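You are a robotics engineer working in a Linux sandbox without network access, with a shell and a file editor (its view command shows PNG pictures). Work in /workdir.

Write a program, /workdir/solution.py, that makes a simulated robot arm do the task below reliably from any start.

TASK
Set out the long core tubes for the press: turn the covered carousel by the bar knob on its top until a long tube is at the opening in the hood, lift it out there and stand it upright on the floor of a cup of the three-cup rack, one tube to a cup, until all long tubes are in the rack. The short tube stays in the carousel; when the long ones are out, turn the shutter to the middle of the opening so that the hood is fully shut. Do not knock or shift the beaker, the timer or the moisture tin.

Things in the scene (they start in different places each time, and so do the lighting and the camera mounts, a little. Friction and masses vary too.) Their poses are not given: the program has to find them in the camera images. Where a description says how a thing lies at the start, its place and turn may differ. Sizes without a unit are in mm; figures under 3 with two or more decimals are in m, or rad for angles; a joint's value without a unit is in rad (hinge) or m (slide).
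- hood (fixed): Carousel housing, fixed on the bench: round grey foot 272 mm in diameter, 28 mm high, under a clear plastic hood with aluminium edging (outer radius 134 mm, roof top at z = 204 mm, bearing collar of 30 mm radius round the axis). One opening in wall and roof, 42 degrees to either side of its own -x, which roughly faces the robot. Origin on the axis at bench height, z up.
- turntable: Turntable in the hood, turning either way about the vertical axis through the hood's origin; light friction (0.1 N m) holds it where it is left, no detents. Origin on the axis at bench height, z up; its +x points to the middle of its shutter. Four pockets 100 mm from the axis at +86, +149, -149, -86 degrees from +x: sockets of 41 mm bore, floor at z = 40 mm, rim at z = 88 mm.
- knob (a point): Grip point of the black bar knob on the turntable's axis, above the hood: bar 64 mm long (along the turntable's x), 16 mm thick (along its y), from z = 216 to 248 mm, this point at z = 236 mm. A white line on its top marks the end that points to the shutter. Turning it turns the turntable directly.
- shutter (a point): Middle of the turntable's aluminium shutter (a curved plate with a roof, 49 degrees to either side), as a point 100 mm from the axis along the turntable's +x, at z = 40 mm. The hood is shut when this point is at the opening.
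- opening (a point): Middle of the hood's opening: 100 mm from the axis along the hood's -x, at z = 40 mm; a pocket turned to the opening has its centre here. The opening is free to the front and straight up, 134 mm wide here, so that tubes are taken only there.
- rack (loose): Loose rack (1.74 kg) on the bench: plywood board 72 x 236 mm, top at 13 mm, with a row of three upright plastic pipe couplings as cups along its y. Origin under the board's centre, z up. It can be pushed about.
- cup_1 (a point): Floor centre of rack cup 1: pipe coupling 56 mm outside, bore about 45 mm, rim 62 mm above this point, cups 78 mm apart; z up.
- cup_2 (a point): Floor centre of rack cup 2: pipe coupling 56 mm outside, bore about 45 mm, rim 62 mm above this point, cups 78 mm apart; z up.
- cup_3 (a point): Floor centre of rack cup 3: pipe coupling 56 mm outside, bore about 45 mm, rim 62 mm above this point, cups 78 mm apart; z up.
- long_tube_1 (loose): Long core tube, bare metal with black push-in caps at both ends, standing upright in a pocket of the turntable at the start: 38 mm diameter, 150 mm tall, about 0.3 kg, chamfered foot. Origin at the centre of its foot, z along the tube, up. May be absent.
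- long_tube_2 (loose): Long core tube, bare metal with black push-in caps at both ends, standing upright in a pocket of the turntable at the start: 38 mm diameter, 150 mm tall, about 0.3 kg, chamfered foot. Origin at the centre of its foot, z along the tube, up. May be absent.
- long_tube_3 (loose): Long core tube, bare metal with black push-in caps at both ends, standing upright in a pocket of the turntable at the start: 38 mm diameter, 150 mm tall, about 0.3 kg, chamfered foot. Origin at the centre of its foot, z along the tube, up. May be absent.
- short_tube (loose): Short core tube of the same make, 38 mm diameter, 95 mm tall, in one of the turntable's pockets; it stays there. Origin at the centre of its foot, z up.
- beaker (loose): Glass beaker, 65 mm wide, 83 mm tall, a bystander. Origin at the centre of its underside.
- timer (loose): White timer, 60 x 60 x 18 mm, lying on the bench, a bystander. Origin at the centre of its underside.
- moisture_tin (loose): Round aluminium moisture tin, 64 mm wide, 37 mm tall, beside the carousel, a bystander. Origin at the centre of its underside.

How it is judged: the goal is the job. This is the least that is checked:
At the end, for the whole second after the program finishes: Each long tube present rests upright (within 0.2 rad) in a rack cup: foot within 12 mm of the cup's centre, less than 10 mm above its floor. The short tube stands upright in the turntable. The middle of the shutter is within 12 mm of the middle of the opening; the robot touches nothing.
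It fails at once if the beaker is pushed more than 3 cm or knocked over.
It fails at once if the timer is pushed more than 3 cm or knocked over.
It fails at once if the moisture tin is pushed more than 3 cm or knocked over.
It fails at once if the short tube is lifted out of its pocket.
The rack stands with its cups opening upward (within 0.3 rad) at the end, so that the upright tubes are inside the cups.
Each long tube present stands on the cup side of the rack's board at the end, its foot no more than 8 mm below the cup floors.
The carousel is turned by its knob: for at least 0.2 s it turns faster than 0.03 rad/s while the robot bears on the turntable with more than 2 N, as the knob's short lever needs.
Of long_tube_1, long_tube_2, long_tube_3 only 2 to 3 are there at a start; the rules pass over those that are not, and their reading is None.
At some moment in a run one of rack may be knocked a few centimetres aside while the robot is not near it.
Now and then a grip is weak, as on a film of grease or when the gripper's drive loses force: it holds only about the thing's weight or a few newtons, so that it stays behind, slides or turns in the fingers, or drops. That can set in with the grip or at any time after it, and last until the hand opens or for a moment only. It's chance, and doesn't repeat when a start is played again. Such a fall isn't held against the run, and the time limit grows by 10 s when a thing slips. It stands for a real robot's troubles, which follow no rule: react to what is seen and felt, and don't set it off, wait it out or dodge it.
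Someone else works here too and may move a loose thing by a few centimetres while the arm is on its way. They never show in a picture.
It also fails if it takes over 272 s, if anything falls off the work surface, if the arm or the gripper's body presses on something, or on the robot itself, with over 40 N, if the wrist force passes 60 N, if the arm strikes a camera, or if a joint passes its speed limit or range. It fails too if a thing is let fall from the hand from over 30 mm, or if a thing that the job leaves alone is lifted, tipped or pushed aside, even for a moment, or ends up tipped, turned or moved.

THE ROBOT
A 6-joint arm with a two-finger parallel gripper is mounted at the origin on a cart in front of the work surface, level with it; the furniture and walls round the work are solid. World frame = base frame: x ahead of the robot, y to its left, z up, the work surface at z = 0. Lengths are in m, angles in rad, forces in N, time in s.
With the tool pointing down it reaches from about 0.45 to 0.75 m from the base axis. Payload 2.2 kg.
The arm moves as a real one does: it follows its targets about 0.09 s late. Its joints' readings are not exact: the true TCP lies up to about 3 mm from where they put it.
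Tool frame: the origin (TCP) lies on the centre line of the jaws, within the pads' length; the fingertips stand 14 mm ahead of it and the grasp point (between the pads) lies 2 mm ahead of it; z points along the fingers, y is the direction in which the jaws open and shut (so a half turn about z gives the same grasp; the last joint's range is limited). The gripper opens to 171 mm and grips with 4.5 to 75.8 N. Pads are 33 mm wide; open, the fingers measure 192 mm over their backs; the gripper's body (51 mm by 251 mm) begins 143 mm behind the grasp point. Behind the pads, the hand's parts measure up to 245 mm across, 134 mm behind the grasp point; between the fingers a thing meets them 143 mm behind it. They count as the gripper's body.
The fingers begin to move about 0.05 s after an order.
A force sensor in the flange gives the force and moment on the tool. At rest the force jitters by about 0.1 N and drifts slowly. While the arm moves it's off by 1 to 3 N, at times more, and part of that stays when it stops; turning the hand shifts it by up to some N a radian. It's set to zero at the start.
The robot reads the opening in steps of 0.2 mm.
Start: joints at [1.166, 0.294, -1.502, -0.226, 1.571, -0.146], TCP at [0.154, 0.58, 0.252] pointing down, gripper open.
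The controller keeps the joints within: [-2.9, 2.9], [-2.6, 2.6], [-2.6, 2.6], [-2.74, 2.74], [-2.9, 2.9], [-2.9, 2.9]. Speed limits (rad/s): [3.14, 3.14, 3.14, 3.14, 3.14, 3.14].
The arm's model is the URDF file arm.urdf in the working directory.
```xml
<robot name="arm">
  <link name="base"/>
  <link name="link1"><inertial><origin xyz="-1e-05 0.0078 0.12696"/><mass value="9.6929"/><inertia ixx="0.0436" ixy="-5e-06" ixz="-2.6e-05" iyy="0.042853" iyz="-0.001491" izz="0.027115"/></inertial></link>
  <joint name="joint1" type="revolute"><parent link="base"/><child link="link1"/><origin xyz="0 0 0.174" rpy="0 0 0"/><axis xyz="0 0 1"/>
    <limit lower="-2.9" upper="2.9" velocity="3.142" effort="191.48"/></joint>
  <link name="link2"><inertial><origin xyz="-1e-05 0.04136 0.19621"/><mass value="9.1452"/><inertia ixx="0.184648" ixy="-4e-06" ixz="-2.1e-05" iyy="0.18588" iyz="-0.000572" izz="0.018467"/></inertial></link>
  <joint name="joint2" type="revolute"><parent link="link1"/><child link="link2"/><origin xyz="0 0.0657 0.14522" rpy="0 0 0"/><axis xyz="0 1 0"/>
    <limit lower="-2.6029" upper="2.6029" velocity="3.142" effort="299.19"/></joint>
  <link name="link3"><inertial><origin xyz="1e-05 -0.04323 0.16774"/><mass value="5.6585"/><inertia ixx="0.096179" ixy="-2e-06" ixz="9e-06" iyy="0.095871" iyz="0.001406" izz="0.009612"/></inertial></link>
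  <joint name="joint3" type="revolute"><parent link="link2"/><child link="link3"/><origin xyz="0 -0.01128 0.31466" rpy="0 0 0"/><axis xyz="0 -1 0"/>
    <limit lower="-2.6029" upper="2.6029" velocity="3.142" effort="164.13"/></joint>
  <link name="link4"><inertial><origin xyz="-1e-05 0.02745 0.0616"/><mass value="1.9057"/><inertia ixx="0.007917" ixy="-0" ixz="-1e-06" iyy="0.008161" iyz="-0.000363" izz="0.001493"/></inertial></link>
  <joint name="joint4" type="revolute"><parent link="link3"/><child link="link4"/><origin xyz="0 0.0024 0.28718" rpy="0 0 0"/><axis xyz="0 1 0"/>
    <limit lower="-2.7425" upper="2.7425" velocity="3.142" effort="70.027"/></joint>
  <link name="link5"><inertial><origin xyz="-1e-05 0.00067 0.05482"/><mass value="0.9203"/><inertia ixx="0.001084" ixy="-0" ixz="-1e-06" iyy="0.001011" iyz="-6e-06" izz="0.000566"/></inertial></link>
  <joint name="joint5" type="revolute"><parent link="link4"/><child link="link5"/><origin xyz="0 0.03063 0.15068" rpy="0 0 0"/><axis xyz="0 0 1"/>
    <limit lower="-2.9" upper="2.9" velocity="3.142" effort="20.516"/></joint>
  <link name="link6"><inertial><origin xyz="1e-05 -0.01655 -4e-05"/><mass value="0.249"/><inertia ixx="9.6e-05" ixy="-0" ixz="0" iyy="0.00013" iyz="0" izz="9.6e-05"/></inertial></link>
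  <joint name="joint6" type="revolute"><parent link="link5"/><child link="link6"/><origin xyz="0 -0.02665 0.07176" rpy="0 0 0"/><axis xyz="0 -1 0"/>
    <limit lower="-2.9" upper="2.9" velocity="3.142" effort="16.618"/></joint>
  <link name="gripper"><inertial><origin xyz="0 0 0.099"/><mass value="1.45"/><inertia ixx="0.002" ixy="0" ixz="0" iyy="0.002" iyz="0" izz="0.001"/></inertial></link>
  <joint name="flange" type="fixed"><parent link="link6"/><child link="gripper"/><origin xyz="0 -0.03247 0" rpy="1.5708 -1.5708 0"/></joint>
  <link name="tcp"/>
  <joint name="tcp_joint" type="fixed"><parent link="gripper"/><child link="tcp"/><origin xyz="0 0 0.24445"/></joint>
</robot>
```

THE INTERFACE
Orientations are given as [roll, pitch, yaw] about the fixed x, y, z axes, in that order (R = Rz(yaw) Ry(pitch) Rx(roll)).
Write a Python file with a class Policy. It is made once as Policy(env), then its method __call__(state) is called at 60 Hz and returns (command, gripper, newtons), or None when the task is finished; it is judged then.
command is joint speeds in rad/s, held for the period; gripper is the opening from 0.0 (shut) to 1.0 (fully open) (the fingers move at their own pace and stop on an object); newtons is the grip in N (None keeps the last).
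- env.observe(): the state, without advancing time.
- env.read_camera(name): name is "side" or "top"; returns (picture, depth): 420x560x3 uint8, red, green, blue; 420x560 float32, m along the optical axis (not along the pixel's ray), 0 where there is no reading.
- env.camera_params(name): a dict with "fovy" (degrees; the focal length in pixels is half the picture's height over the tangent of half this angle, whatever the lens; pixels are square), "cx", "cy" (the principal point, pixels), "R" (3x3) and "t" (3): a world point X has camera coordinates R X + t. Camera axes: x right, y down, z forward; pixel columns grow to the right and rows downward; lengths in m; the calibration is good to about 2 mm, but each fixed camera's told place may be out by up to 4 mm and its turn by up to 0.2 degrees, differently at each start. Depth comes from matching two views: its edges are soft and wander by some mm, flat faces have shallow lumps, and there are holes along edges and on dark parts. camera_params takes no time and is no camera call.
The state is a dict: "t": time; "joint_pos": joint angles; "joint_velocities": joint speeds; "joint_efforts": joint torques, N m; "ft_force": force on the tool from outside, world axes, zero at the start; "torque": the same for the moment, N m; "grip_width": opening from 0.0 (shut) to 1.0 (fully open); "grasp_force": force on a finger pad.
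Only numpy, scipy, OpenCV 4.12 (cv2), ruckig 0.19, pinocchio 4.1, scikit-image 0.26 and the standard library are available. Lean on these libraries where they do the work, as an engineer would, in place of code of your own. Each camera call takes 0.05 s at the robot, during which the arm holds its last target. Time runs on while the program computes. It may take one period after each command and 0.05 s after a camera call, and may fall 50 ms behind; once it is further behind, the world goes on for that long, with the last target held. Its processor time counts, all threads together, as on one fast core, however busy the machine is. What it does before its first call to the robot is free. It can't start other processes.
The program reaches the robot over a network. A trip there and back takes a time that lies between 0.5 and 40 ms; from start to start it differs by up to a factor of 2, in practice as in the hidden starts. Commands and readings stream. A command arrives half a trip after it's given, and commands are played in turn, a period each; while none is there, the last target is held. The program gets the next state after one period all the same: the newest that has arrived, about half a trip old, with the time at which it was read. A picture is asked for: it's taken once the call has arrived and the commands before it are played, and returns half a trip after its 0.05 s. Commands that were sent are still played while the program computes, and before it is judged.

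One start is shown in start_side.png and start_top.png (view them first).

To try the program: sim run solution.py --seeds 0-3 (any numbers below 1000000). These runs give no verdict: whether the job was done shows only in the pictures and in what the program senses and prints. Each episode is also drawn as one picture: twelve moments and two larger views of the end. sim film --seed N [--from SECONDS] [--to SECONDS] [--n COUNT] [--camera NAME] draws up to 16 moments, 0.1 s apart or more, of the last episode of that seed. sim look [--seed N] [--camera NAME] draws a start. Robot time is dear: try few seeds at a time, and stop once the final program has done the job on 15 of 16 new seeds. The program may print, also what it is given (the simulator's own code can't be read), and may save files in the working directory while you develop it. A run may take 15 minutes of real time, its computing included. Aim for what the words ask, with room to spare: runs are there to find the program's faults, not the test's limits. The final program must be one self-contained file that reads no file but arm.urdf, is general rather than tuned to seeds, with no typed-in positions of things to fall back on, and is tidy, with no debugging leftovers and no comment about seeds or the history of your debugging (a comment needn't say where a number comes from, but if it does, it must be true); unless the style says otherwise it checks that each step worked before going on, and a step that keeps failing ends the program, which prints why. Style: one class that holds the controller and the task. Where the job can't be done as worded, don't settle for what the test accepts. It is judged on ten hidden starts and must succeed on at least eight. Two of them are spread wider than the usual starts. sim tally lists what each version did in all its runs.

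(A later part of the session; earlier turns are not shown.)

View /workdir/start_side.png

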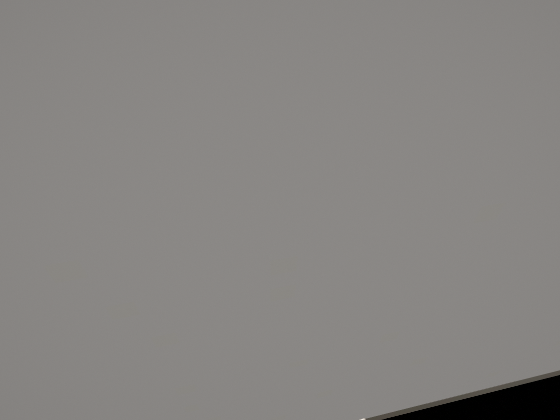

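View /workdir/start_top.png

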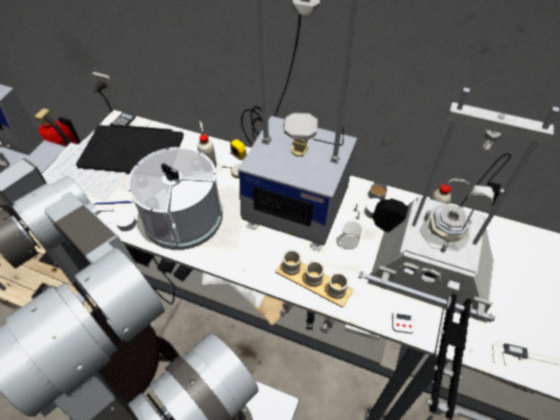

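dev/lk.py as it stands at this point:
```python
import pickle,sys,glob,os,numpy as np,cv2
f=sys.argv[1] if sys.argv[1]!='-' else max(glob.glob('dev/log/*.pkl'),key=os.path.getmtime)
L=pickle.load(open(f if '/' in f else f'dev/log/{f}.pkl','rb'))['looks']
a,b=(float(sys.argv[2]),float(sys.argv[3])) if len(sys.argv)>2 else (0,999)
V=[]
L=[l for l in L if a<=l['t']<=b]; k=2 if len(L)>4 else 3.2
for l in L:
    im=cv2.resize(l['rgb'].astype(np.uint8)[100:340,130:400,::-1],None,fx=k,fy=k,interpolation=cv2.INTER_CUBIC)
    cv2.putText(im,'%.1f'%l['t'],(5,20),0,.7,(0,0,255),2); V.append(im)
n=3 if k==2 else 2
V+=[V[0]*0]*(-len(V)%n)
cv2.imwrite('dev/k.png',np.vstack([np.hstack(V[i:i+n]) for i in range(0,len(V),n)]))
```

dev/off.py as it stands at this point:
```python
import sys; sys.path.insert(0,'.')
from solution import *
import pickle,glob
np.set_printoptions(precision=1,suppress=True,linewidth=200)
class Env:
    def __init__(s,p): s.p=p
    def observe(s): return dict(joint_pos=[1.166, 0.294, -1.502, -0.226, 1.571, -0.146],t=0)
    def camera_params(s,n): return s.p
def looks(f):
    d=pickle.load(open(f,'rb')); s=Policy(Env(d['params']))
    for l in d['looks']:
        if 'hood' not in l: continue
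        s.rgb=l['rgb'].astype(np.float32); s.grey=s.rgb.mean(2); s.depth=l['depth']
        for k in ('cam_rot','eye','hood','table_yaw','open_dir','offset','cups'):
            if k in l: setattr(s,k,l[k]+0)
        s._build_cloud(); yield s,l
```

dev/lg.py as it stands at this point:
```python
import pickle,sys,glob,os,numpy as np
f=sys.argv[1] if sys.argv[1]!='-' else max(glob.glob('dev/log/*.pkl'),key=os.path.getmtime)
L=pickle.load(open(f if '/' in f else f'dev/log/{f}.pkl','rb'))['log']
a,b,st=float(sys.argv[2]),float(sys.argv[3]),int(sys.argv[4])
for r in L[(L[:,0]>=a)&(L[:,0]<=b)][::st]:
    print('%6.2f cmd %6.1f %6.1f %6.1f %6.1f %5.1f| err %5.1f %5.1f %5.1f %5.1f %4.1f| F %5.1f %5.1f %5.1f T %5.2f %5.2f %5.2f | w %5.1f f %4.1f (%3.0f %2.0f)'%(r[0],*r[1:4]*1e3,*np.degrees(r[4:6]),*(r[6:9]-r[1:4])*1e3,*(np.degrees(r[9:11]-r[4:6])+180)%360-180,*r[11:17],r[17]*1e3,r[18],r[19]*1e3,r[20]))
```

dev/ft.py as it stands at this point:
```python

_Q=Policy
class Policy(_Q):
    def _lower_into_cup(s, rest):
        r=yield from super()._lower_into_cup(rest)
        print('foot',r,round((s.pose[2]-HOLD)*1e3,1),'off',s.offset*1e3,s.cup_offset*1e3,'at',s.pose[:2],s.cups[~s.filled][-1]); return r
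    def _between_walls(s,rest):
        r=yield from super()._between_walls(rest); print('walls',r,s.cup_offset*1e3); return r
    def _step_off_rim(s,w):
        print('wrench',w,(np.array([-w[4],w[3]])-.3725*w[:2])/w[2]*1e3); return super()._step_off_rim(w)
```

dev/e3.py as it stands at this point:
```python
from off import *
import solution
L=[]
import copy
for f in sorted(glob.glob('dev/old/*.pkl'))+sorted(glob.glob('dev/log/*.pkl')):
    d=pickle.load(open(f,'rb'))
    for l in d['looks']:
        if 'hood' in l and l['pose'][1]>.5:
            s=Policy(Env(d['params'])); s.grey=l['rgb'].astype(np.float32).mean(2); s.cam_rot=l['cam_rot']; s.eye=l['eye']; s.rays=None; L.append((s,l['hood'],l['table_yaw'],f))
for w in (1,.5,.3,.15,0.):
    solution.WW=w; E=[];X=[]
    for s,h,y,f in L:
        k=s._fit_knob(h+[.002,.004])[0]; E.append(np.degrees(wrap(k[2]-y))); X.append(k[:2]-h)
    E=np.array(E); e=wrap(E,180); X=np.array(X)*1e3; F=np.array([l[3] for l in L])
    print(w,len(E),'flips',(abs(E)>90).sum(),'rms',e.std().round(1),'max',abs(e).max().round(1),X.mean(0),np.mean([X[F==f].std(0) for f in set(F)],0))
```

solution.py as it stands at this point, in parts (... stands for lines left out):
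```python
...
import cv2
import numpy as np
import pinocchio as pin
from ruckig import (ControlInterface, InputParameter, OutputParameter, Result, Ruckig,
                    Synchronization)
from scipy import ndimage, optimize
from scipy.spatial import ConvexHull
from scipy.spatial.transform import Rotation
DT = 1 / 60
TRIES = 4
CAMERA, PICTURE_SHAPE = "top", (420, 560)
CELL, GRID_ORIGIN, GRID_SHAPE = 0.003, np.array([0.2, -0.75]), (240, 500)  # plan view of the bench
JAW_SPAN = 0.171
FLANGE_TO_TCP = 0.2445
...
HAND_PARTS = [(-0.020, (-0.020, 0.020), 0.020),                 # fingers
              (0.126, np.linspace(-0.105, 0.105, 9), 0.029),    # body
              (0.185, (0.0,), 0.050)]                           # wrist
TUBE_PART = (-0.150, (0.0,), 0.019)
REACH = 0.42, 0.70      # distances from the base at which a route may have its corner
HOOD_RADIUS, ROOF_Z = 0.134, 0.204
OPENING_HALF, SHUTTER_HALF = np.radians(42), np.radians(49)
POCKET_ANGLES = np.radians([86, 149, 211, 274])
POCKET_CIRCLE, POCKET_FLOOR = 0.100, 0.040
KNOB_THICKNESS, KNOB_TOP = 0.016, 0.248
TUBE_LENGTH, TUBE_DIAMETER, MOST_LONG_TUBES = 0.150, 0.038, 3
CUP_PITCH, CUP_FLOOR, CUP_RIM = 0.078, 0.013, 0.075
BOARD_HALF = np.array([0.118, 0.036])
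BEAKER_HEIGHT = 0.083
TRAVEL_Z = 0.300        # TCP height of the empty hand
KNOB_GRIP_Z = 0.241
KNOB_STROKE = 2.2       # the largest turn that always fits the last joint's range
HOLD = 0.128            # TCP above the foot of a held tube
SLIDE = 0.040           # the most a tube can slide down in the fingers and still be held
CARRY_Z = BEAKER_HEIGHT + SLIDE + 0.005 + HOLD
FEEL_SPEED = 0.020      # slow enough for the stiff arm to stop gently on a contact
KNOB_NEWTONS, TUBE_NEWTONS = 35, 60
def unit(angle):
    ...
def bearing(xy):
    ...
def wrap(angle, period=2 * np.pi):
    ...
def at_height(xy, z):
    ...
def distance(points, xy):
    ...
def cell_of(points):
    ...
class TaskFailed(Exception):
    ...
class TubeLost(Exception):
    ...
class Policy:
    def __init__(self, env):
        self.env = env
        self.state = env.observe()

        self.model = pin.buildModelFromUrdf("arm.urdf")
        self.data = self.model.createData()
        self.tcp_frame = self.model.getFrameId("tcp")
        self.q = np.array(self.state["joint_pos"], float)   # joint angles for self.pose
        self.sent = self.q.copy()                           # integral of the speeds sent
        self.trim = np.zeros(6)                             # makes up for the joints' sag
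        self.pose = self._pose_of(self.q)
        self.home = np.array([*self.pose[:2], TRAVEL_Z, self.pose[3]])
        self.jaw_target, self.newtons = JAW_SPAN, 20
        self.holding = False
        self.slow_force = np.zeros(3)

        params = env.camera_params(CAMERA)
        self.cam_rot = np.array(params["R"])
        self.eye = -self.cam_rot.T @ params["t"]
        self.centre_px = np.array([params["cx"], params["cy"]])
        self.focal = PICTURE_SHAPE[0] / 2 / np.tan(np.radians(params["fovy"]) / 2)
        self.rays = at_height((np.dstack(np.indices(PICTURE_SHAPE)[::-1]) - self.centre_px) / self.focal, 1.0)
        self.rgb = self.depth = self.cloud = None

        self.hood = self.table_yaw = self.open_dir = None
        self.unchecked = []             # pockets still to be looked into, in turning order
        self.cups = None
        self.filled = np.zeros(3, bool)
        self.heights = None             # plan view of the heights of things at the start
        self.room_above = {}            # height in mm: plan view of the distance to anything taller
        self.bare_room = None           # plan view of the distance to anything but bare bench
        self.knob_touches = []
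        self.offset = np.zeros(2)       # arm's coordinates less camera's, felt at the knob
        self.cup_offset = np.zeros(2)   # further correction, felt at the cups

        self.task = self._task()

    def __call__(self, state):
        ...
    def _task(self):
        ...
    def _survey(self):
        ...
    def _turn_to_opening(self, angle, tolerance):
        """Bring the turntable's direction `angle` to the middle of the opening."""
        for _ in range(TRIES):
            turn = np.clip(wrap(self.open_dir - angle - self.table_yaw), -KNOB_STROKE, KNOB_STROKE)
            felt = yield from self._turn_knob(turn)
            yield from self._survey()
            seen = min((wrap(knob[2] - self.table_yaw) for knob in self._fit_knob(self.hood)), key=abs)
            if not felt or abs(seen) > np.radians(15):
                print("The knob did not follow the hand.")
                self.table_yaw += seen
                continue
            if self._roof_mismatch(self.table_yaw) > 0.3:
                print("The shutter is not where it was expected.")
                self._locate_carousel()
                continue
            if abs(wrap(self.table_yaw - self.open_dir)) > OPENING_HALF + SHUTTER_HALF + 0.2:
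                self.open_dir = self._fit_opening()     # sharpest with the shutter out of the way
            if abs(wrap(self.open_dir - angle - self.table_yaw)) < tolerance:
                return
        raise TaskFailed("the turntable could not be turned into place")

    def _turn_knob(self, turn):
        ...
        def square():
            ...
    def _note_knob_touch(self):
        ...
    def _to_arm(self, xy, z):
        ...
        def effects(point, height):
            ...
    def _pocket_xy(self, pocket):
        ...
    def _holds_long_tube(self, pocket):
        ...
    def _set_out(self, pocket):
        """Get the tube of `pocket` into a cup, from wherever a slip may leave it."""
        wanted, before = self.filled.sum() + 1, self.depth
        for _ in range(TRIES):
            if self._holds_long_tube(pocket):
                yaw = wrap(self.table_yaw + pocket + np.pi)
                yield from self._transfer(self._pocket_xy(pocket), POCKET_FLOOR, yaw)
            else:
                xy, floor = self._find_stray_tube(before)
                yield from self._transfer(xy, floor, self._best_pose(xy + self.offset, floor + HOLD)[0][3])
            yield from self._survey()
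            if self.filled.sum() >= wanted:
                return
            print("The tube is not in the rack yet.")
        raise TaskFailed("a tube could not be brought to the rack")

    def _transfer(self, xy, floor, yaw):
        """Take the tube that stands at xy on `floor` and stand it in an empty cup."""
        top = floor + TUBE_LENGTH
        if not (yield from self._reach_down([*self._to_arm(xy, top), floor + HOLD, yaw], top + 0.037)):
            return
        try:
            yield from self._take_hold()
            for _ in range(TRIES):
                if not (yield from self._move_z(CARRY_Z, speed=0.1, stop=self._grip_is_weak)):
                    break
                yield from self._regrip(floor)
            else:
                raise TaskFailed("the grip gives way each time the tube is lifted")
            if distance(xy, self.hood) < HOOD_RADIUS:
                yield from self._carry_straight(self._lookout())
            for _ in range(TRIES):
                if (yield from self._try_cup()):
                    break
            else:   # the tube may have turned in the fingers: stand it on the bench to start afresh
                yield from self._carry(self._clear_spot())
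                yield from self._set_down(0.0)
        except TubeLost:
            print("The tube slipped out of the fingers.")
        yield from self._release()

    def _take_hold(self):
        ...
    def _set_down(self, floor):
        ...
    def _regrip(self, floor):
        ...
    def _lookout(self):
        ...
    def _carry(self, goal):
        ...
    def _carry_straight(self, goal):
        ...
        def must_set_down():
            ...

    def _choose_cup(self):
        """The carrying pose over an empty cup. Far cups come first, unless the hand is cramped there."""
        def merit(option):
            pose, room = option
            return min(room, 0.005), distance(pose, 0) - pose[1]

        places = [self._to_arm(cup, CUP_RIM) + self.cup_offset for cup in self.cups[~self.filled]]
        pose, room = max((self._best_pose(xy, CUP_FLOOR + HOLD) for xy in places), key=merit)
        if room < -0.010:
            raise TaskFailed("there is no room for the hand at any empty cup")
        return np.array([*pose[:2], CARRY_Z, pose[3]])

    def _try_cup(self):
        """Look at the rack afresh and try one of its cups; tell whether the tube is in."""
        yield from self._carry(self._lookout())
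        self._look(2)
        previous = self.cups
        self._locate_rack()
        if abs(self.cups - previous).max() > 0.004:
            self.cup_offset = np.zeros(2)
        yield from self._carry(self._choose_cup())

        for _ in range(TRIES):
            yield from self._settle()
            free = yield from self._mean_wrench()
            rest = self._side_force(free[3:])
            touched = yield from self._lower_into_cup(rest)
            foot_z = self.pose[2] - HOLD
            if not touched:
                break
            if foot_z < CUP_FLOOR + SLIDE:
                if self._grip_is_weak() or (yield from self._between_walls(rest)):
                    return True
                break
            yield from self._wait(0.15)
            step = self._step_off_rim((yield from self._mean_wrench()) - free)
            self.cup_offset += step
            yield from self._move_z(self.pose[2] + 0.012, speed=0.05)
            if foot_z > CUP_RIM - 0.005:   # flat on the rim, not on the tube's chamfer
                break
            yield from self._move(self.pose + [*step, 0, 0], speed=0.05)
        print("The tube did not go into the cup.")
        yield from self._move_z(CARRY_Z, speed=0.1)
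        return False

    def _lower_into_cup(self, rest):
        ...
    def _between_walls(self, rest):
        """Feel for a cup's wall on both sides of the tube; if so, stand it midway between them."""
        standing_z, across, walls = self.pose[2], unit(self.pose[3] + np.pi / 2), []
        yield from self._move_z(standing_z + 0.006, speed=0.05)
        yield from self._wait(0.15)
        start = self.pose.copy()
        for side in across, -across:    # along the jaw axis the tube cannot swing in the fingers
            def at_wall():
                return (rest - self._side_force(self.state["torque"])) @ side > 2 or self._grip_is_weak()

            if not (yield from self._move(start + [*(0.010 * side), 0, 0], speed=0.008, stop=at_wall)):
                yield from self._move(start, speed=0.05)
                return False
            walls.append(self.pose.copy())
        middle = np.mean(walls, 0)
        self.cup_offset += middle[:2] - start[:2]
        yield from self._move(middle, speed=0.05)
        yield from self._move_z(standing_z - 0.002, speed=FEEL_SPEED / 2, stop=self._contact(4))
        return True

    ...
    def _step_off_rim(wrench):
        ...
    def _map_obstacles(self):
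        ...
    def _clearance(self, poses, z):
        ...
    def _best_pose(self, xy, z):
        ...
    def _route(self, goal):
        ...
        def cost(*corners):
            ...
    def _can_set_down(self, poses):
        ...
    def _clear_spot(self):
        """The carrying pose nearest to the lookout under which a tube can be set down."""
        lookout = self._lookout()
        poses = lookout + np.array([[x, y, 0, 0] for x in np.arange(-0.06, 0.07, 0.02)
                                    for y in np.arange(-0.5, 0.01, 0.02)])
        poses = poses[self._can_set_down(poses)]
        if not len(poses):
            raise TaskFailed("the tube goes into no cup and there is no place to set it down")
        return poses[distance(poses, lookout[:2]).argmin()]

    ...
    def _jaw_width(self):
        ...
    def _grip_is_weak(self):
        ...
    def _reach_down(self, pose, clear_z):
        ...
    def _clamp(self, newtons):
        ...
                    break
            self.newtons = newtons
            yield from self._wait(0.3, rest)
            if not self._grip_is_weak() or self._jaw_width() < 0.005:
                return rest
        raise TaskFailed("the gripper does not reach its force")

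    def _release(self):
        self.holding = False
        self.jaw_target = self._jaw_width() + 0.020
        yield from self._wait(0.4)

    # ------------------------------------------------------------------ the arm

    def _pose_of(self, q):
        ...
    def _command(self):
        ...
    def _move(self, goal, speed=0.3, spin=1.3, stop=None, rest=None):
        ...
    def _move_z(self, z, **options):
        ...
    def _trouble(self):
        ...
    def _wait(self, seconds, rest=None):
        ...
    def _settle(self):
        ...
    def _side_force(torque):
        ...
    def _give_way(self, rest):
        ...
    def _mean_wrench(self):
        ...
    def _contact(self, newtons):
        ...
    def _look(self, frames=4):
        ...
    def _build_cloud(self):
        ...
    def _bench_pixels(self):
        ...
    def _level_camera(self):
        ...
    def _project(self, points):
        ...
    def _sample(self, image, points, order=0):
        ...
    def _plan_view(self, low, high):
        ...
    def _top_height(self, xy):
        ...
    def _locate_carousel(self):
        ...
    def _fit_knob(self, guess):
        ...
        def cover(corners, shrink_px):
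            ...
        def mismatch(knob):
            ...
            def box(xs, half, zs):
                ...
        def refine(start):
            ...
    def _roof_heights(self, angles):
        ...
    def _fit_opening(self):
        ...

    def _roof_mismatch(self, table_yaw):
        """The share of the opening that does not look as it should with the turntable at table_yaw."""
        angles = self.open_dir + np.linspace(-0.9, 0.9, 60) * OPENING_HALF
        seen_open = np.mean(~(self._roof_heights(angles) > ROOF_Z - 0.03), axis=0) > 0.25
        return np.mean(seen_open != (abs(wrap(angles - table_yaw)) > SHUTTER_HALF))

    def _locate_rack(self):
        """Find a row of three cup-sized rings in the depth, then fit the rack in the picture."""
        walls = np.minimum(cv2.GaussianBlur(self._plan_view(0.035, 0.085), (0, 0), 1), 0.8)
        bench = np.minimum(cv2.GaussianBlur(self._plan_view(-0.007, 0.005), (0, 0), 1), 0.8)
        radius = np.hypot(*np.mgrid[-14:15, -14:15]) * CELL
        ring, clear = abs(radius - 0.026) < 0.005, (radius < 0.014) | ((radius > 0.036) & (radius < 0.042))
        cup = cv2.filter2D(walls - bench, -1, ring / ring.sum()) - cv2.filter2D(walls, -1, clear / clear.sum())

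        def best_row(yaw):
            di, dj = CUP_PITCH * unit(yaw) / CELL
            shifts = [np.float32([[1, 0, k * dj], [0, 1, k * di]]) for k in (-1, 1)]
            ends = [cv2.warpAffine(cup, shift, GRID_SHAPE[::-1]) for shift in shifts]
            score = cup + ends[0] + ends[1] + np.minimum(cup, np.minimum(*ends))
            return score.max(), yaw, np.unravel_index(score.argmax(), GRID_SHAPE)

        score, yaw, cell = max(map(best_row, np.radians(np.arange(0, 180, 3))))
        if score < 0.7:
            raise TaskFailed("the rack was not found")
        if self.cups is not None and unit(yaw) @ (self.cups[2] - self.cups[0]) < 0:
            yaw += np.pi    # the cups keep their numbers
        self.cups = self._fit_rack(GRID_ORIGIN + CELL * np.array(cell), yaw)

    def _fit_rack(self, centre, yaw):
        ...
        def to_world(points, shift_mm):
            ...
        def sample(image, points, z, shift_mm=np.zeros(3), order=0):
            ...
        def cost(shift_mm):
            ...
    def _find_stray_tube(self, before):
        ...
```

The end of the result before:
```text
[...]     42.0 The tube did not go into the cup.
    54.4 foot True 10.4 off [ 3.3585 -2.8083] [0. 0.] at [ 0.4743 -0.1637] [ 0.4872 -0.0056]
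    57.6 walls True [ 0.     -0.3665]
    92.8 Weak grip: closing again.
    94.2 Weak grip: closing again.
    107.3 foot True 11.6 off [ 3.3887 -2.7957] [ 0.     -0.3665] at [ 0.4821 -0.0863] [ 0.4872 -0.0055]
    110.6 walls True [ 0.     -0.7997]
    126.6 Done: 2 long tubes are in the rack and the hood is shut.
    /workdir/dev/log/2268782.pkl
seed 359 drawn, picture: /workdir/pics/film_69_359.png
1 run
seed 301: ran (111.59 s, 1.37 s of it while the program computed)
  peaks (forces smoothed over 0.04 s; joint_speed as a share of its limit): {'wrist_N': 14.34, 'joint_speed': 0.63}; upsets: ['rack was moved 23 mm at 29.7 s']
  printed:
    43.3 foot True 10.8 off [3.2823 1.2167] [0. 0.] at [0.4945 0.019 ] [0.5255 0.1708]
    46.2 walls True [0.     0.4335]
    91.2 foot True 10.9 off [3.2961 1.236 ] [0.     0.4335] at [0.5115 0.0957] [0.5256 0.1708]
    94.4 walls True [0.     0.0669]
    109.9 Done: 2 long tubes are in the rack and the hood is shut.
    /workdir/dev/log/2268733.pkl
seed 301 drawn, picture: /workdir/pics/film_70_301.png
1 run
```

```bash
cd /workdir; python - <<'E'
s=open('solution.py').read()
def rep(a,b):
    global s
    assert s.count(a)==1,(a,s.count(a))
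    s=s.replace(a,b)
def between(a,b,new):
    global s
    i=s.index(a); j=s.index(b,i); s=s[:i]+new+s[j:]
rep('''        self.cup_offset = np.zeros(2)   # further correction, felt at the cups
''','')
between('''            for _ in range(TRIES):
                if (yield from self._try_cup()):''','''                yield from self._carry(self._clear_spot())''','''            if not (yield from self._stand_in_rack()):
                print("The tube may have turned in the fingers: standing it on the bench to take it afresh.")
''')
rep(" + self.cup_offset for cup"," for cup")
between("    def _try_cup(","        for _ in range(TRIES):\n            yield from self._settle()",'''    def _stand_in_rack(self):
        """Try the rack for as long as its moving explains the misses; tell whether the tube is in."""
        for attempt in range(TRIES):
            yield from self._carry(self._lookout())
            self._look(2)
            previous = self.cups
            self._locate_rack()
            if attempt and abs(self.cups - previous).max() < 0.004:
                break
            yield from self._carry(self._choose_cup())
            if (yield from self._try_cup()):
                return True
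        return False

    def _try_cup(self):
        """Feel the tube into the cup below it; tell whether it stands there."""
''')
rep('''            self.cup_offset += step
''','')
rep('''        middle = np.mean(walls, 0)
        self.cup_offset += middle[:2] - start[:2]
        yield from self._move(middle, speed=0.05)
''','''        yield from self._move(np.mean(walls, 0), speed=0.05)
''')
rep('''        """The carrying pose nearest to the lookout under which a tube can be set down."""''','''        """A carrying pose near the lookout under which a tube can be set down with room to spare."""''')
rep('''        return poses[distance(poses, lookout[:2]).argmin()]''','''        room = np.minimum(self.bare_room[cell_of(poses[:, :2] - self.offset)], 0.06)
        return poses[np.argmax(room - 0.1 * distance(poses, lookout[:2]))]''')
open('solution.py','w').write(s)
E
sed -i 's/,s.cup_offset\*1e3//g' dev/ft.py dev/inj.py
python - <<'E'
s=open('/workdir/dev/inj.py').read().replace("KN=True","KN=False"); open('/workdir/dev/inj.py','w').write(s)
E
for s in 367 361 354; do (cat solution.py dev/tail.py dev/ft.py > dev/run_$s.py; sim run dev/run_$s.py --seeds $s | cut -c1-200 > dev/o$s) & done; dev/gi 316 "[('weak',.19),('weak','lift'),('weak','cup')]" > dev/o316; wait; cat dev/o367 dev/o361 dev/o354 dev/o316
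```

```text
seed 367: ran (136.76 s, 1.38 s of it while the program computed)
  peaks (forces smoothed over 0.04 s; joint_speed as a share of its limit): {'wrist_N': 24.81, 'joint_speed': 0.46}; upsets: ['rack knocked at 30.0 s', 'rack was moved 27 mm at 30.7 s']
  printed:
    20.4 Weak grip: closing again.
    31.3 foot True 71.5 off [10.6687 -0.265 ] at [ 0.6513 -0.1684] [ 0.4879 -0.1525]
    31.6 wrench [-4.2701  0.979  13.6407  0.3271  1.7966 -0.0425] [-15.1028  -2.7587]
    32.1 The tube did not go into the cup.
    46.2 foot True 11.9 off [10.6687 -0.265 ] at [ 0.6659 -0.1804] [ 0.5802 -0.1705]
    49.5 walls True
    99.8 foot True 10.6 off [10.7798 -0.2561] at [ 0.5882 -0.1736] [ 0.5804 -0.1705]
    102.6 walls True
    106.5 The tube is not in the rack yet.
    123.3 foot True 120.8 off [10.7798 -0.2561] at [ 0.6663 -0.1802] [ 0.5804 -0.1705]
    123.6 wrench [ 2.5064  0.3441  4.9734  0.2733 -0.8389  0.007 ] [-19.0439  29.1805]
    124.1 The tube did not go into the cup.
    127.5 The tube may have turned in the fingers: standing it on the bench to take it afresh.
    135.1 The tube is not in the rack yet.
    135.1 Stopped: the tube is neither in a cup nor standing where it can be picked up.
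    /workdir/dev/log/2273044.pkl
seed 367 drawn, picture: /workdir/pics/film_73_367.png
1 run
seed 361: ran (143.12 s, 1.39 s of it while the program computed)
  peaks (forces smoothed over 0.04 s; joint_speed as a share of its limit): {'wrist_N': 13.8, 'joint_speed': 0.67}; upsets: ['rack knocked at 42.2 s']
  printed:
    29.0 foot True 67.8 off [4.516  4.7547] at [ 0.485 -0.29 ] [ 0.4528 -0.1387]
    29.3 wrench [-3.7515  3.5022 12.7908  1.3393  1.2725  0.0667] [9.7679 2.7121]
    34.5 foot True 11.6 off [4.516  4.7547] at [ 0.4825 -0.2906] [ 0.4528 -0.1387]
    37.8 walls True
    84.7 foot True 10.9 off [4.5145 4.754 ] at [ 0.4959 -0.2294] [ 0.4866 -0.1538]
    87.7 walls True
    122.3 foot True 10.9 off [4.5154 4.7635] at [ 0.4903 -0.1514] [ 0.4866 -0.1539]
    125.3 walls True
    141.5 Done: 3 long tubes are in the rack and the hood is shut.
    /workdir/dev/log/2272688.pkl
seed 361 drawn, picture: /workdir/pics/film_72_361.png
1 run
seed 354: ran (140.39 s, 1.21 s of it while the program computed)
  peaks (forces smoothed over 0.04 s; joint_speed as a share of its limit): {'wrist_N': 24.52, 'joint_speed': 0.5}
  printed:
    32.4 foot True 10.4 off [7.1464 0.7528] at [ 0.4594 -0.0062] [0.4561 0.1502]
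    35.9 walls True
    82.8 foot True 10.3 off [7.206  0.7599] at [0.4607 0.0717] [0.4561 0.1499]
    86.3 walls True
    120.0 foot True 10.3 off [7.2031 0.7622] at [0.4621 0.1501] [0.4562 0.1501]
    123.5 walls True
    138.8 Done: 3 long tubes are in the rack and the hood is shut.
    /workdir/dev/log/2272587.pkl
seed 354 drawn, picture: /workdir/pics/film_75_354.png
1 run
seed 316: ran (37.65 s, 0.42 s of it while the program computed)
  peaks (forces smoothed over 0.04 s; joint_speed as a share of its limit): {'wrist_N': 24.65, 'joint_speed': 0.45}; upsets: ['rack knocked at 24.0 s', 'rack was moved 19 mm at 30.0 s']
  printed:
    13.4 transfer [0.532  0.2698] 0.04 1.0908307824964574 truth None
    23.7 INJECT weak 0.19 [ 0.4698  0.1883  0.256  -0.    ]
    32.4 foot True 10.4 off [ 8.3671 -1.617 ] at [ 0.4919 -0.0532]
    36.0 The tube is not in the rack yet.
    36.0 Stopped: the tube is neither in a cup nor standing where it can be picked up.
    /workdir/dev/log/2271693.pkl
seed 316 drawn, picture: /workdir/pics/film_74_316.png
1 run
```

```bash
cd /workdir; python dev/lk.py 2273044 100 136; cp dev/k.png dev/k1.png; python dev/lk.py 2271693 20 99;  python -c "
import cv2,numpy as np
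cv2.imwrite('dev/k.png',np.vstack([cv2.imread('dev/k1.png')[:768],cv2.imread('dev/k.png')[:768]]))"; cat > dev/e9.py <<'E'
from off import *
for s,l in looks('dev/log/2273044.pkl'):
    if l['pose'][1]>.5:
        s._locate_rack(); print(l['t'],s.cups.ravel()*1e3,np.array([s._top_height(c) for c in s.cups])*1e3)
E
python dev/e9.py; python dev/lg.py 2271693 29.5 33 10
```

View /workdir/dev/k.png

```text
13.25 [ 643.3 -165.   565.6 -158.8  487.8 -152.5] [62.7 61.9 60.6]
54.2167 [ 736.  -182.8  658.2 -176.7  580.4 -170.5] [  0.  162.6  61.6]
66.1083 [ 736.  -182.9  658.2 -176.7  580.5 -170.5] [ 82.4 163.4  64.1]
79.5083 [ 736.1 -182.9  658.3 -176.7  580.5 -170.6] [ 84.  163.7  62.1]
106.4917 [575.8 470.6 549.2 397.3 522.6 323.9] [200.4 200.7  72.5]
135.1 [ 735.9 -183.1  658.2 -176.8  580.4 -170.5] [ 94.2 162.6  61.8]
 29.50 cmd  491.9  -53.2  188.2   -0.0   0.0| err   0.0  -0.2   2.0  -0.0  0.0| F   5.9   2.0  -2.8 T -0.11  0.28  0.05 | w  37.8 f  4.5 (  0 60)
 29.67 cmd  491.9  -53.2  184.8   -0.0   0.0| err  -0.0  -0.2   2.0  -0.0  0.0| F   5.6   2.1  -2.8 T -0.15  0.27  0.06 | w  37.8 f  4.5 (  0 60)
 29.83 cmd  491.9  -53.2  181.5   -0.0   0.0| err  -0.0  -0.2   2.0  -0.0  0.0| F   5.6   1.6  -2.5 T -0.11  0.25  0.02 | w  37.8 f  4.5 (  0 60)
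 30.00 cmd  491.9  -53.2  178.2   -0.0   0.0| err   0.0  -0.2   2.0  -0.0  0.0| F   5.5   1.9  -2.0 T -0.11  0.25  0.04 | w  37.8 f  4.5 (  0 60)
 30.17 cmd  491.9  -53.2  174.8   -0.0   0.0| err   0.0  -0.2   2.0  -0.0  0.0| F   5.5   2.7  -2.5 T -0.14  0.27  0.05 | w  37.8 f  4.5 (  0 60)
 30.33 cmd  491.9  -53.2  171.5   -0.0   0.0| err   0.0  -0.2   2.0  -0.0  0.0| F   5.9   2.1  -2.2 T -0.11  0.25  0.04 | w  37.8 f  4.5 (  0 60)
 30.50 cmd  491.9  -53.2  168.2   -0.0   0.0| err   0.0  -0.2   2.0  -0.0  0.0| F   5.6   2.2  -2.6 T -0.12  0.26  0.05 | w  37.8 f  4.5 (  0 60)
 30.67 cmd  491.9  -53.2  164.8   -0.0   0.0| err   0.0  -0.2   2.0  -0.0  0.0| F   5.6   1.7  -2.5 T -0.13  0.27  0.04 | w  37.8 f  4.5 (  0 60)
 30.83 cmd  491.9  -53.2  161.5   -0.0   0.0| err   0.0  -0.2   2.0  -0.0  0.0| F   6.0   1.8  -2.0 T -0.12  0.27  0.05 | w  37.8 f  4.5 (  0 60)
 31.00 cmd  491.9  -53.2  158.2   -0.0   0.0| err   0.0  -0.2   2.0  -0.0  0.0| F   5.5   1.9  -2.6 T -0.10  0.28  0.03 | w  37.8 f  4.5 (  0 60)
 31.17 cmd  491.9  -53.2  154.8   -0.0   0.0| err  -0.0  -0.3   2.0  -0.0  0.0| F   5.4   1.3  -2.5 T -0.12  0.27  0.05 | w  37.8 f  4.5 (  0 60)
 31.33 cmd  491.9  -53.2  151.5   -0.0   0.0| err  -0.0  -0.3   2.0  -0.0  0.0| F   5.6   2.3  -2.9 T -0.13  0.27  0.04 | w  37.8 f  4.5 (  0 60)
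 31.50 cmd  491.9  -53.2  148.2   -0.0   0.0| err  -0.0  -0.2   2.0  -0.0  0.0| F   5.4   2.0  -2.6 T -0.13  0.25  0.05 | w  37.8 f  4.5 (  0 60)
 31.67 cmd  491.9  -53.2  144.8   -0.0   0.0| err  -0.0  -0.3   2.0  -0.0  0.0| F   5.5   2.1  -3.2 T -0.12  0.27  0.03 | w  37.8 f  4.5 (  0 60)
 31.83 cmd  491.9  -53.2  143.0   -0.0   0.0| err  -0.1  -0.2   0.5  -0.0  0.0| F   5.9   2.0  -2.5 T -0.15  0.23  0.04 | w  37.8 f  4.5 (  0 60)
 32.00 cmd  491.9  -53.2  141.6   -0.0   0.0| err   0.1  -0.3   1.0  -0.0  0.0| F   5.6   2.0  -2.1 T -0.13  0.24  0.04 | w  37.8 f  4.5 (  0 60)
 32.17 cmd  491.9  -53.2  139.9   -0.0   0.0| err   0.0  -0.3   1.1  -0.0  0.0| F   6.1   1.9  -2.8 T -0.12  0.29  0.04 | w  37.8 f  4.5 (  0 60)
 32.33 cmd  491.9  -53.2  138.4   -0.0   0.0| err   1.3  -0.6   2.2  -0.0  0.0| F   4.6   1.6   4.4 T -0.03  0.56  0.03 | w  37.8 f  4.5 (  0 60)
 32.50 cmd  491.9  -53.2  138.4   -0.0   0.0| err   0.2  -0.4   0.1  -0.0  0.0| F   5.1   2.0  -1.0 T -0.17  0.37  0.05 | w  44.0 f  0.0 ( 58 60)
 32.67 cmd  491.9  -53.2  138.4   -0.0   0.0| err   0.1  -0.3  -0.1  -0.0  0.0| F   5.9   2.1   0.0 T -0.10  0.29  0.03 | w  57.0 f  0.0 ( 58 60)
 32.83 cmd  491.9  -53.2  139.4   -0.0   0.0| err  -0.1  -0.2  -1.2  -0.0  0.0| F   6.0   2.0   0.2 T -0.13  0.29  0.02 | w  57.7 f  0.0 ( 58 60)
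 33.00 cmd  491.9  -53.2  155.0   -0.0   0.0| err  -2.6   0.4 -15.6  -0.0  0.0| F   5.5   2.3  -2.6 T -0.11  0.32  0.04 | w  57.7 f  0.0 ( 58 60)
```

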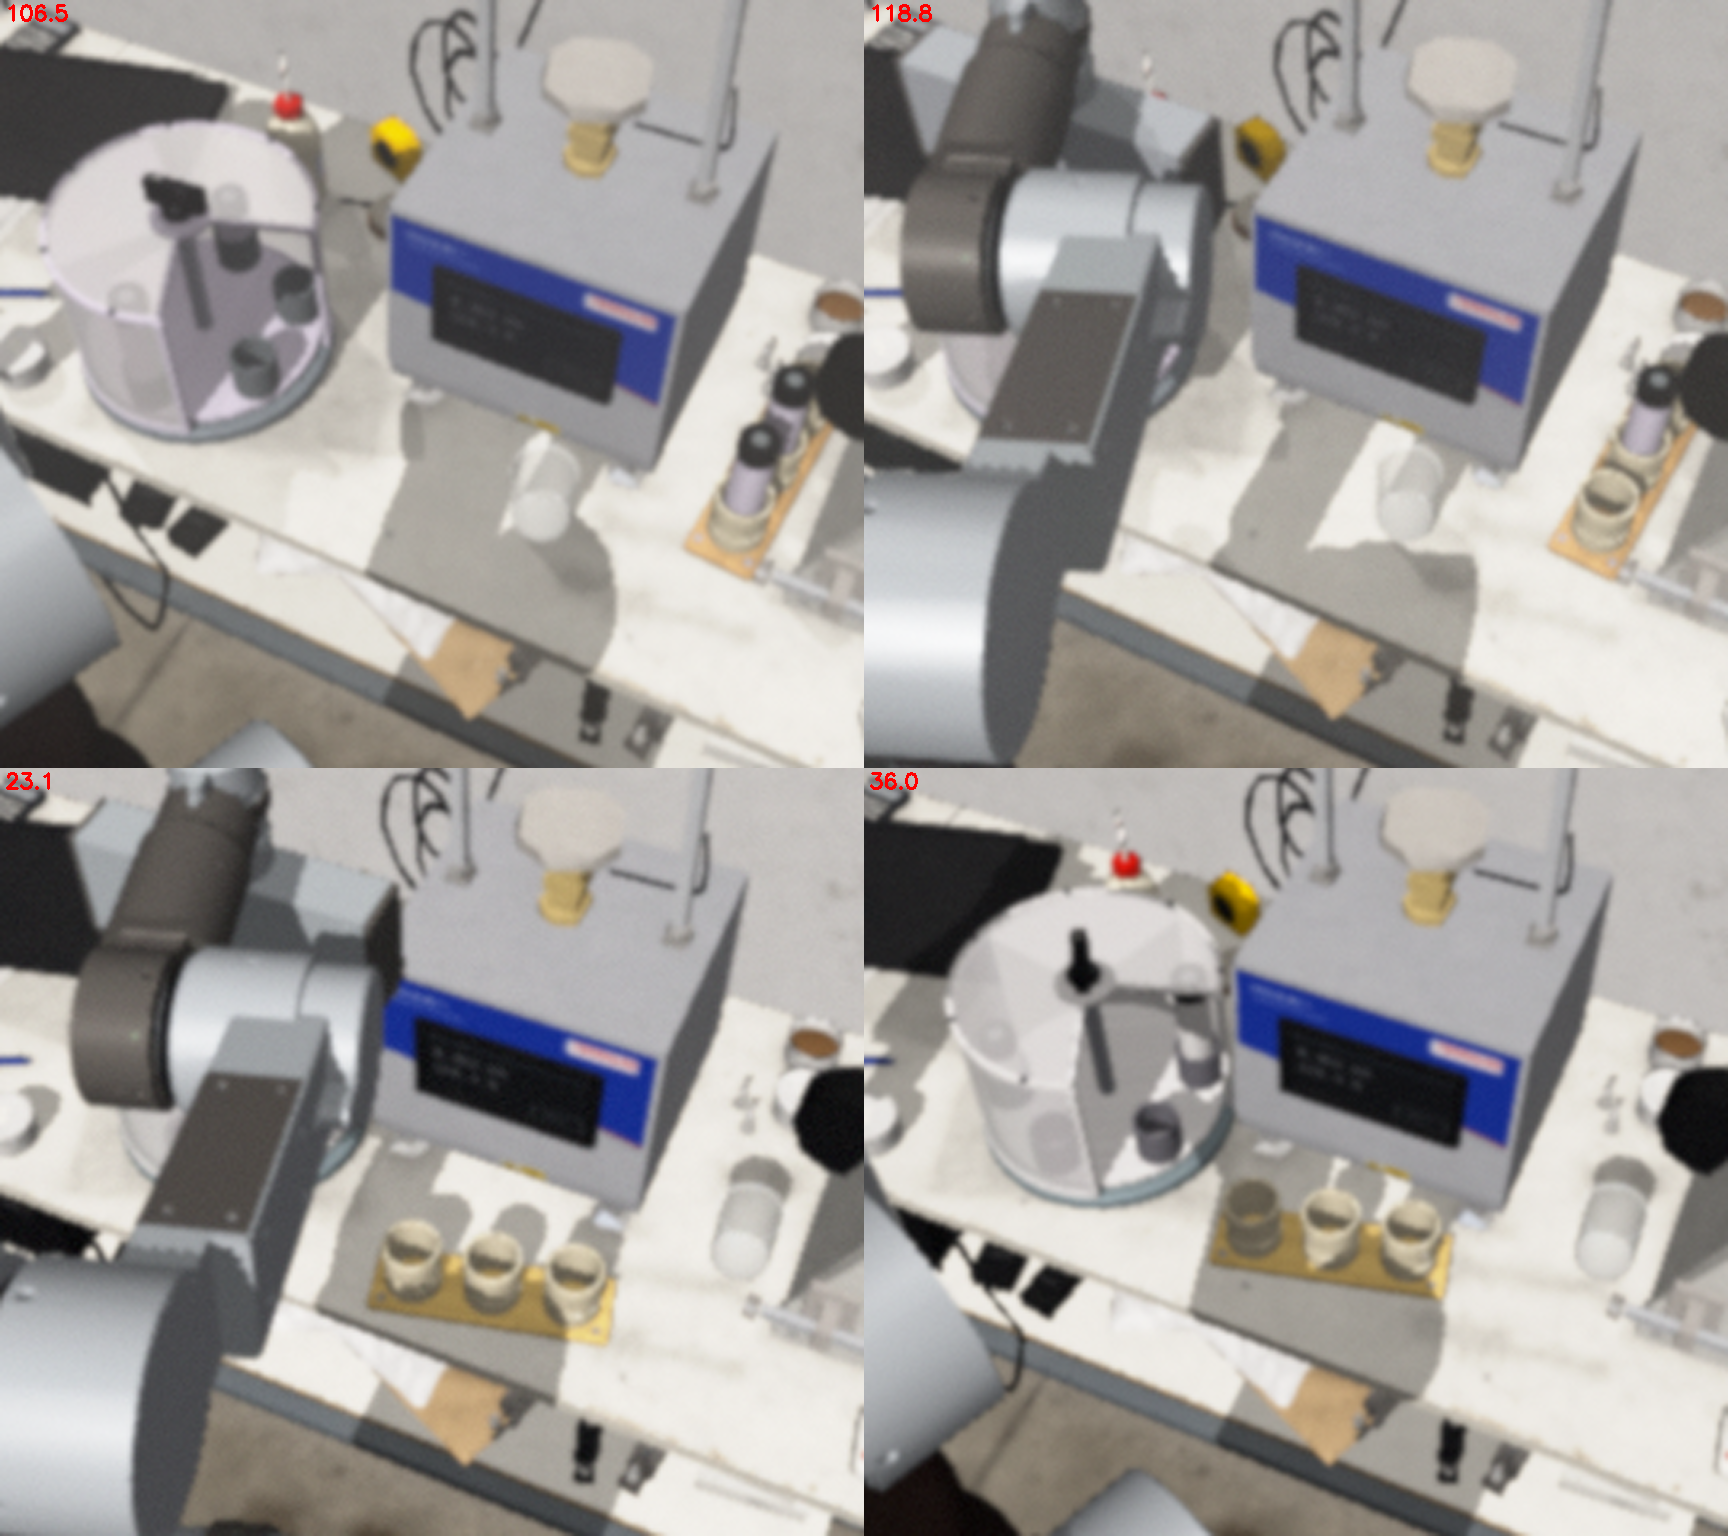

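```bash
cd /workdir; python - <<'E'
s=open('solution.py').read()
def rep(a,b):
    global s
    assert s.count(a)==1,(a,s.count(a))
    s=s.replace(a,b)
def between(a,b,new):
    global s
    i=s.index(a); j=s.index(b,i); s=s[:i]+new+s[j:]
between("    def _locate_rack(","        def best_row",'''    def _locate_rack(self):
        """Find a row of three cups, empty or not, in the depth, then fit the rack in the picture."""
        radius = np.hypot(*np.mgrid[-14:15, -14:15]) * CELL

        def density(low, high, where):
            points = np.minimum(cv2.GaussianBlur(self._plan_view(low, high), (0, 0), 1), 0.8)
            return cv2.filter2D(points, -1, where / where.sum())

        ring, around = abs(radius - 0.026) < 0.005, abs(radius - 0.039) < 0.003
        empty = density(0.035, 0.085, ring) - density(0.035, 0.085, around | (radius < 0.014))
        tube = density(0.145, 0.175, radius < TUBE_DIAMETER / 2) - 2 * density(0.145, 0.175, around)
        cup = np.maximum(empty, tube) - density(-0.007, 0.005, ring)
        places = GRID_ORIGIN + CELL * np.dstack(np.indices(GRID_SHAPE))
        cup[distance(places, self.hood) < HOOD_RADIUS] = -1
        moved = 0 if self.cups is None else distance(places, self.cups[1])

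''')
rep("score = cup + ends[0] + ends[1] + np.minimum(cup, np.minimum(*ends))","score = cup + ends[0] + ends[1] + np.minimum(cup, np.minimum(*ends)) - 2 * moved")
rep("self._fit_rack(GRID_ORIGIN + CELL * np.array(cell), yaw)","self._fit_rack(places[cell], yaw)")
rep('''                if self._grip_is_weak() or (yield from self._between_walls(rest)):''','''                if self._grip_is_weak():
                    yield from self._release(0.006)
                    yield from self._take_hold()
                if (yield from self._between_walls(rest)):''')
rep('''    def _release(self):
        self.holding = False
        self.jaw_target = self._jaw_width() + 0.020''','''    def _release(self, gap=0.020):
        self.holding = False
        self.jaw_target = self._jaw_width() + gap''')
rep("min(room, 0.005)","min(room, 0.0)")
open('solution.py','w').write(s)
open('dev/sdbg.py','w').write(s.replace("        if score < 0.7:","        self.sc=score; self.co=places[cell]\n        if score < -9:"))
E
cat > dev/e9.py <<'E'
import off; from off import *
import sdbg; off.Policy=sdbg.Policy
for f in sorted(glob.glob('dev/log/22[67]*.pkl'))+sorted(glob.glob('dev/old/*.pkl'))[1:]:
    R=[]
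    for s,l in looks(f):
        if l['pose'][1]>.15 and l['t']<140:
            if 'cups' not in l: s.cups=None
            s._locate_rack(); R.append([l['t'],s.sc,np.linalg.norm(s.co-s.cups[1])*1e3,*s.cups[1]*1e3])
            if '2273044' in f: print('   %.1f %.2f'%(l['t'],s.sc),s.cups.ravel()*1e3,np.array([s._top_height(c) for c in s.cups])*1e3)
    R=np.array(R); print(f,len(R),'min score %.2f max refine %.1f'%(R[:,1].min(),R[:,2].max()),np.ptp(R[:,3:],axis=0))
E
python dev/e9.py; python dev/lk.py 2273044 125 136
```

View /workdir/dev/k.png

```text
dev/log/2268733.pkl 9 min score 2.07 max refine 3.5 [19.5 11.8]
dev/log/2268782.pkl 10 min score 2.34 max refine 3.5 [19.4  7. ]
dev/log/2268891.pkl 10 min score 1.85 max refine 2.3 [71.2 30. ]
dev/log/2270860.pkl 9 min score 2.10 max refine 3.5 [24.2 19.3]
dev/log/2271693.pkl 3 min score 2.04 max refine 2.5 [37.1 42.6]
dev/log/2272587.pkl 11 min score 2.21 max refine 4.1 [0.2 1.1]
dev/log/2272688.pkl 10 min score 2.11 max refine 1.8 [25.7 16.8]
   13.2 2.19 [ 643.3 -165.   565.6 -158.8  487.8 -152.5] [62.7 61.9 60.6]
   24.3 2.07 [ 643.4 -165.1  565.7 -158.8  487.9 -152.5] [59.1 62.3 61.1]
   36.0 1.45 [ 735.6 -183.4  657.9 -176.9  580.2 -170.5] [64.  63.8 63.1]
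   54.2 1.01 [ 736.  -182.8  658.2 -176.7  580.5 -170.5] [  0.  162.6  61.3]
   66.1 1.05 [ 736.  -182.9  658.2 -176.7  580.5 -170.5] [ 82.4 163.4  64.1]
   79.5 1.07 [ 736.  -182.9  658.3 -176.7  580.5 -170.6] [ 84.  163.7  62.1]
   89.2 1.06 [ 735.9 -183.1  658.2 -176.8  580.4 -170.5] [  0.  161.7  64. ]
   106.5 1.11 [ 736.4 -182.8  658.7 -176.6  580.9 -170.5] [ 99.8 164.1 164.3]
   118.8 -0.09 [ 735.9 -182.9  658.1 -176.7  580.4 -170.6] [ 83.8 163.2  62. ]
   127.5 1.10 [ 736.  -183.   658.2 -176.8  580.5 -170.6] [ 82.5 162.6  61.5]
   135.1 1.06 [ 735.9 -183.1  658.2 -176.8  580.4 -170.5] [ 94.2 162.6  61.8]
dev/log/2273044.pkl 11 min score -0.09 max refine 4.3 [93.1 18.2]
dev/old/2232592.pkl 8 min score 2.26 max refine 3.0 [10.2 31.7]
dev/old/2234164.pkl 7 min score 2.04 max refine 1.7 [69.  16.6]
dev/old/2234187.pkl 7 min score 2.23 max refine 3.0 [0.2 0.2]
dev/old/2234258.pkl 7 min score 1.97 max refine 3.0 [55.4 32. ]
dev/old/2234349.pkl 8 min score 2.17 max refine 2.7 [20.7 26.1]
dev/old/2235342.pkl 7 min score 2.14 max refine 0.4 [0.  0.1]
dev/old/2235577.pkl 7 min score 1.95 max refine 3.0 [49.  14.4]
```

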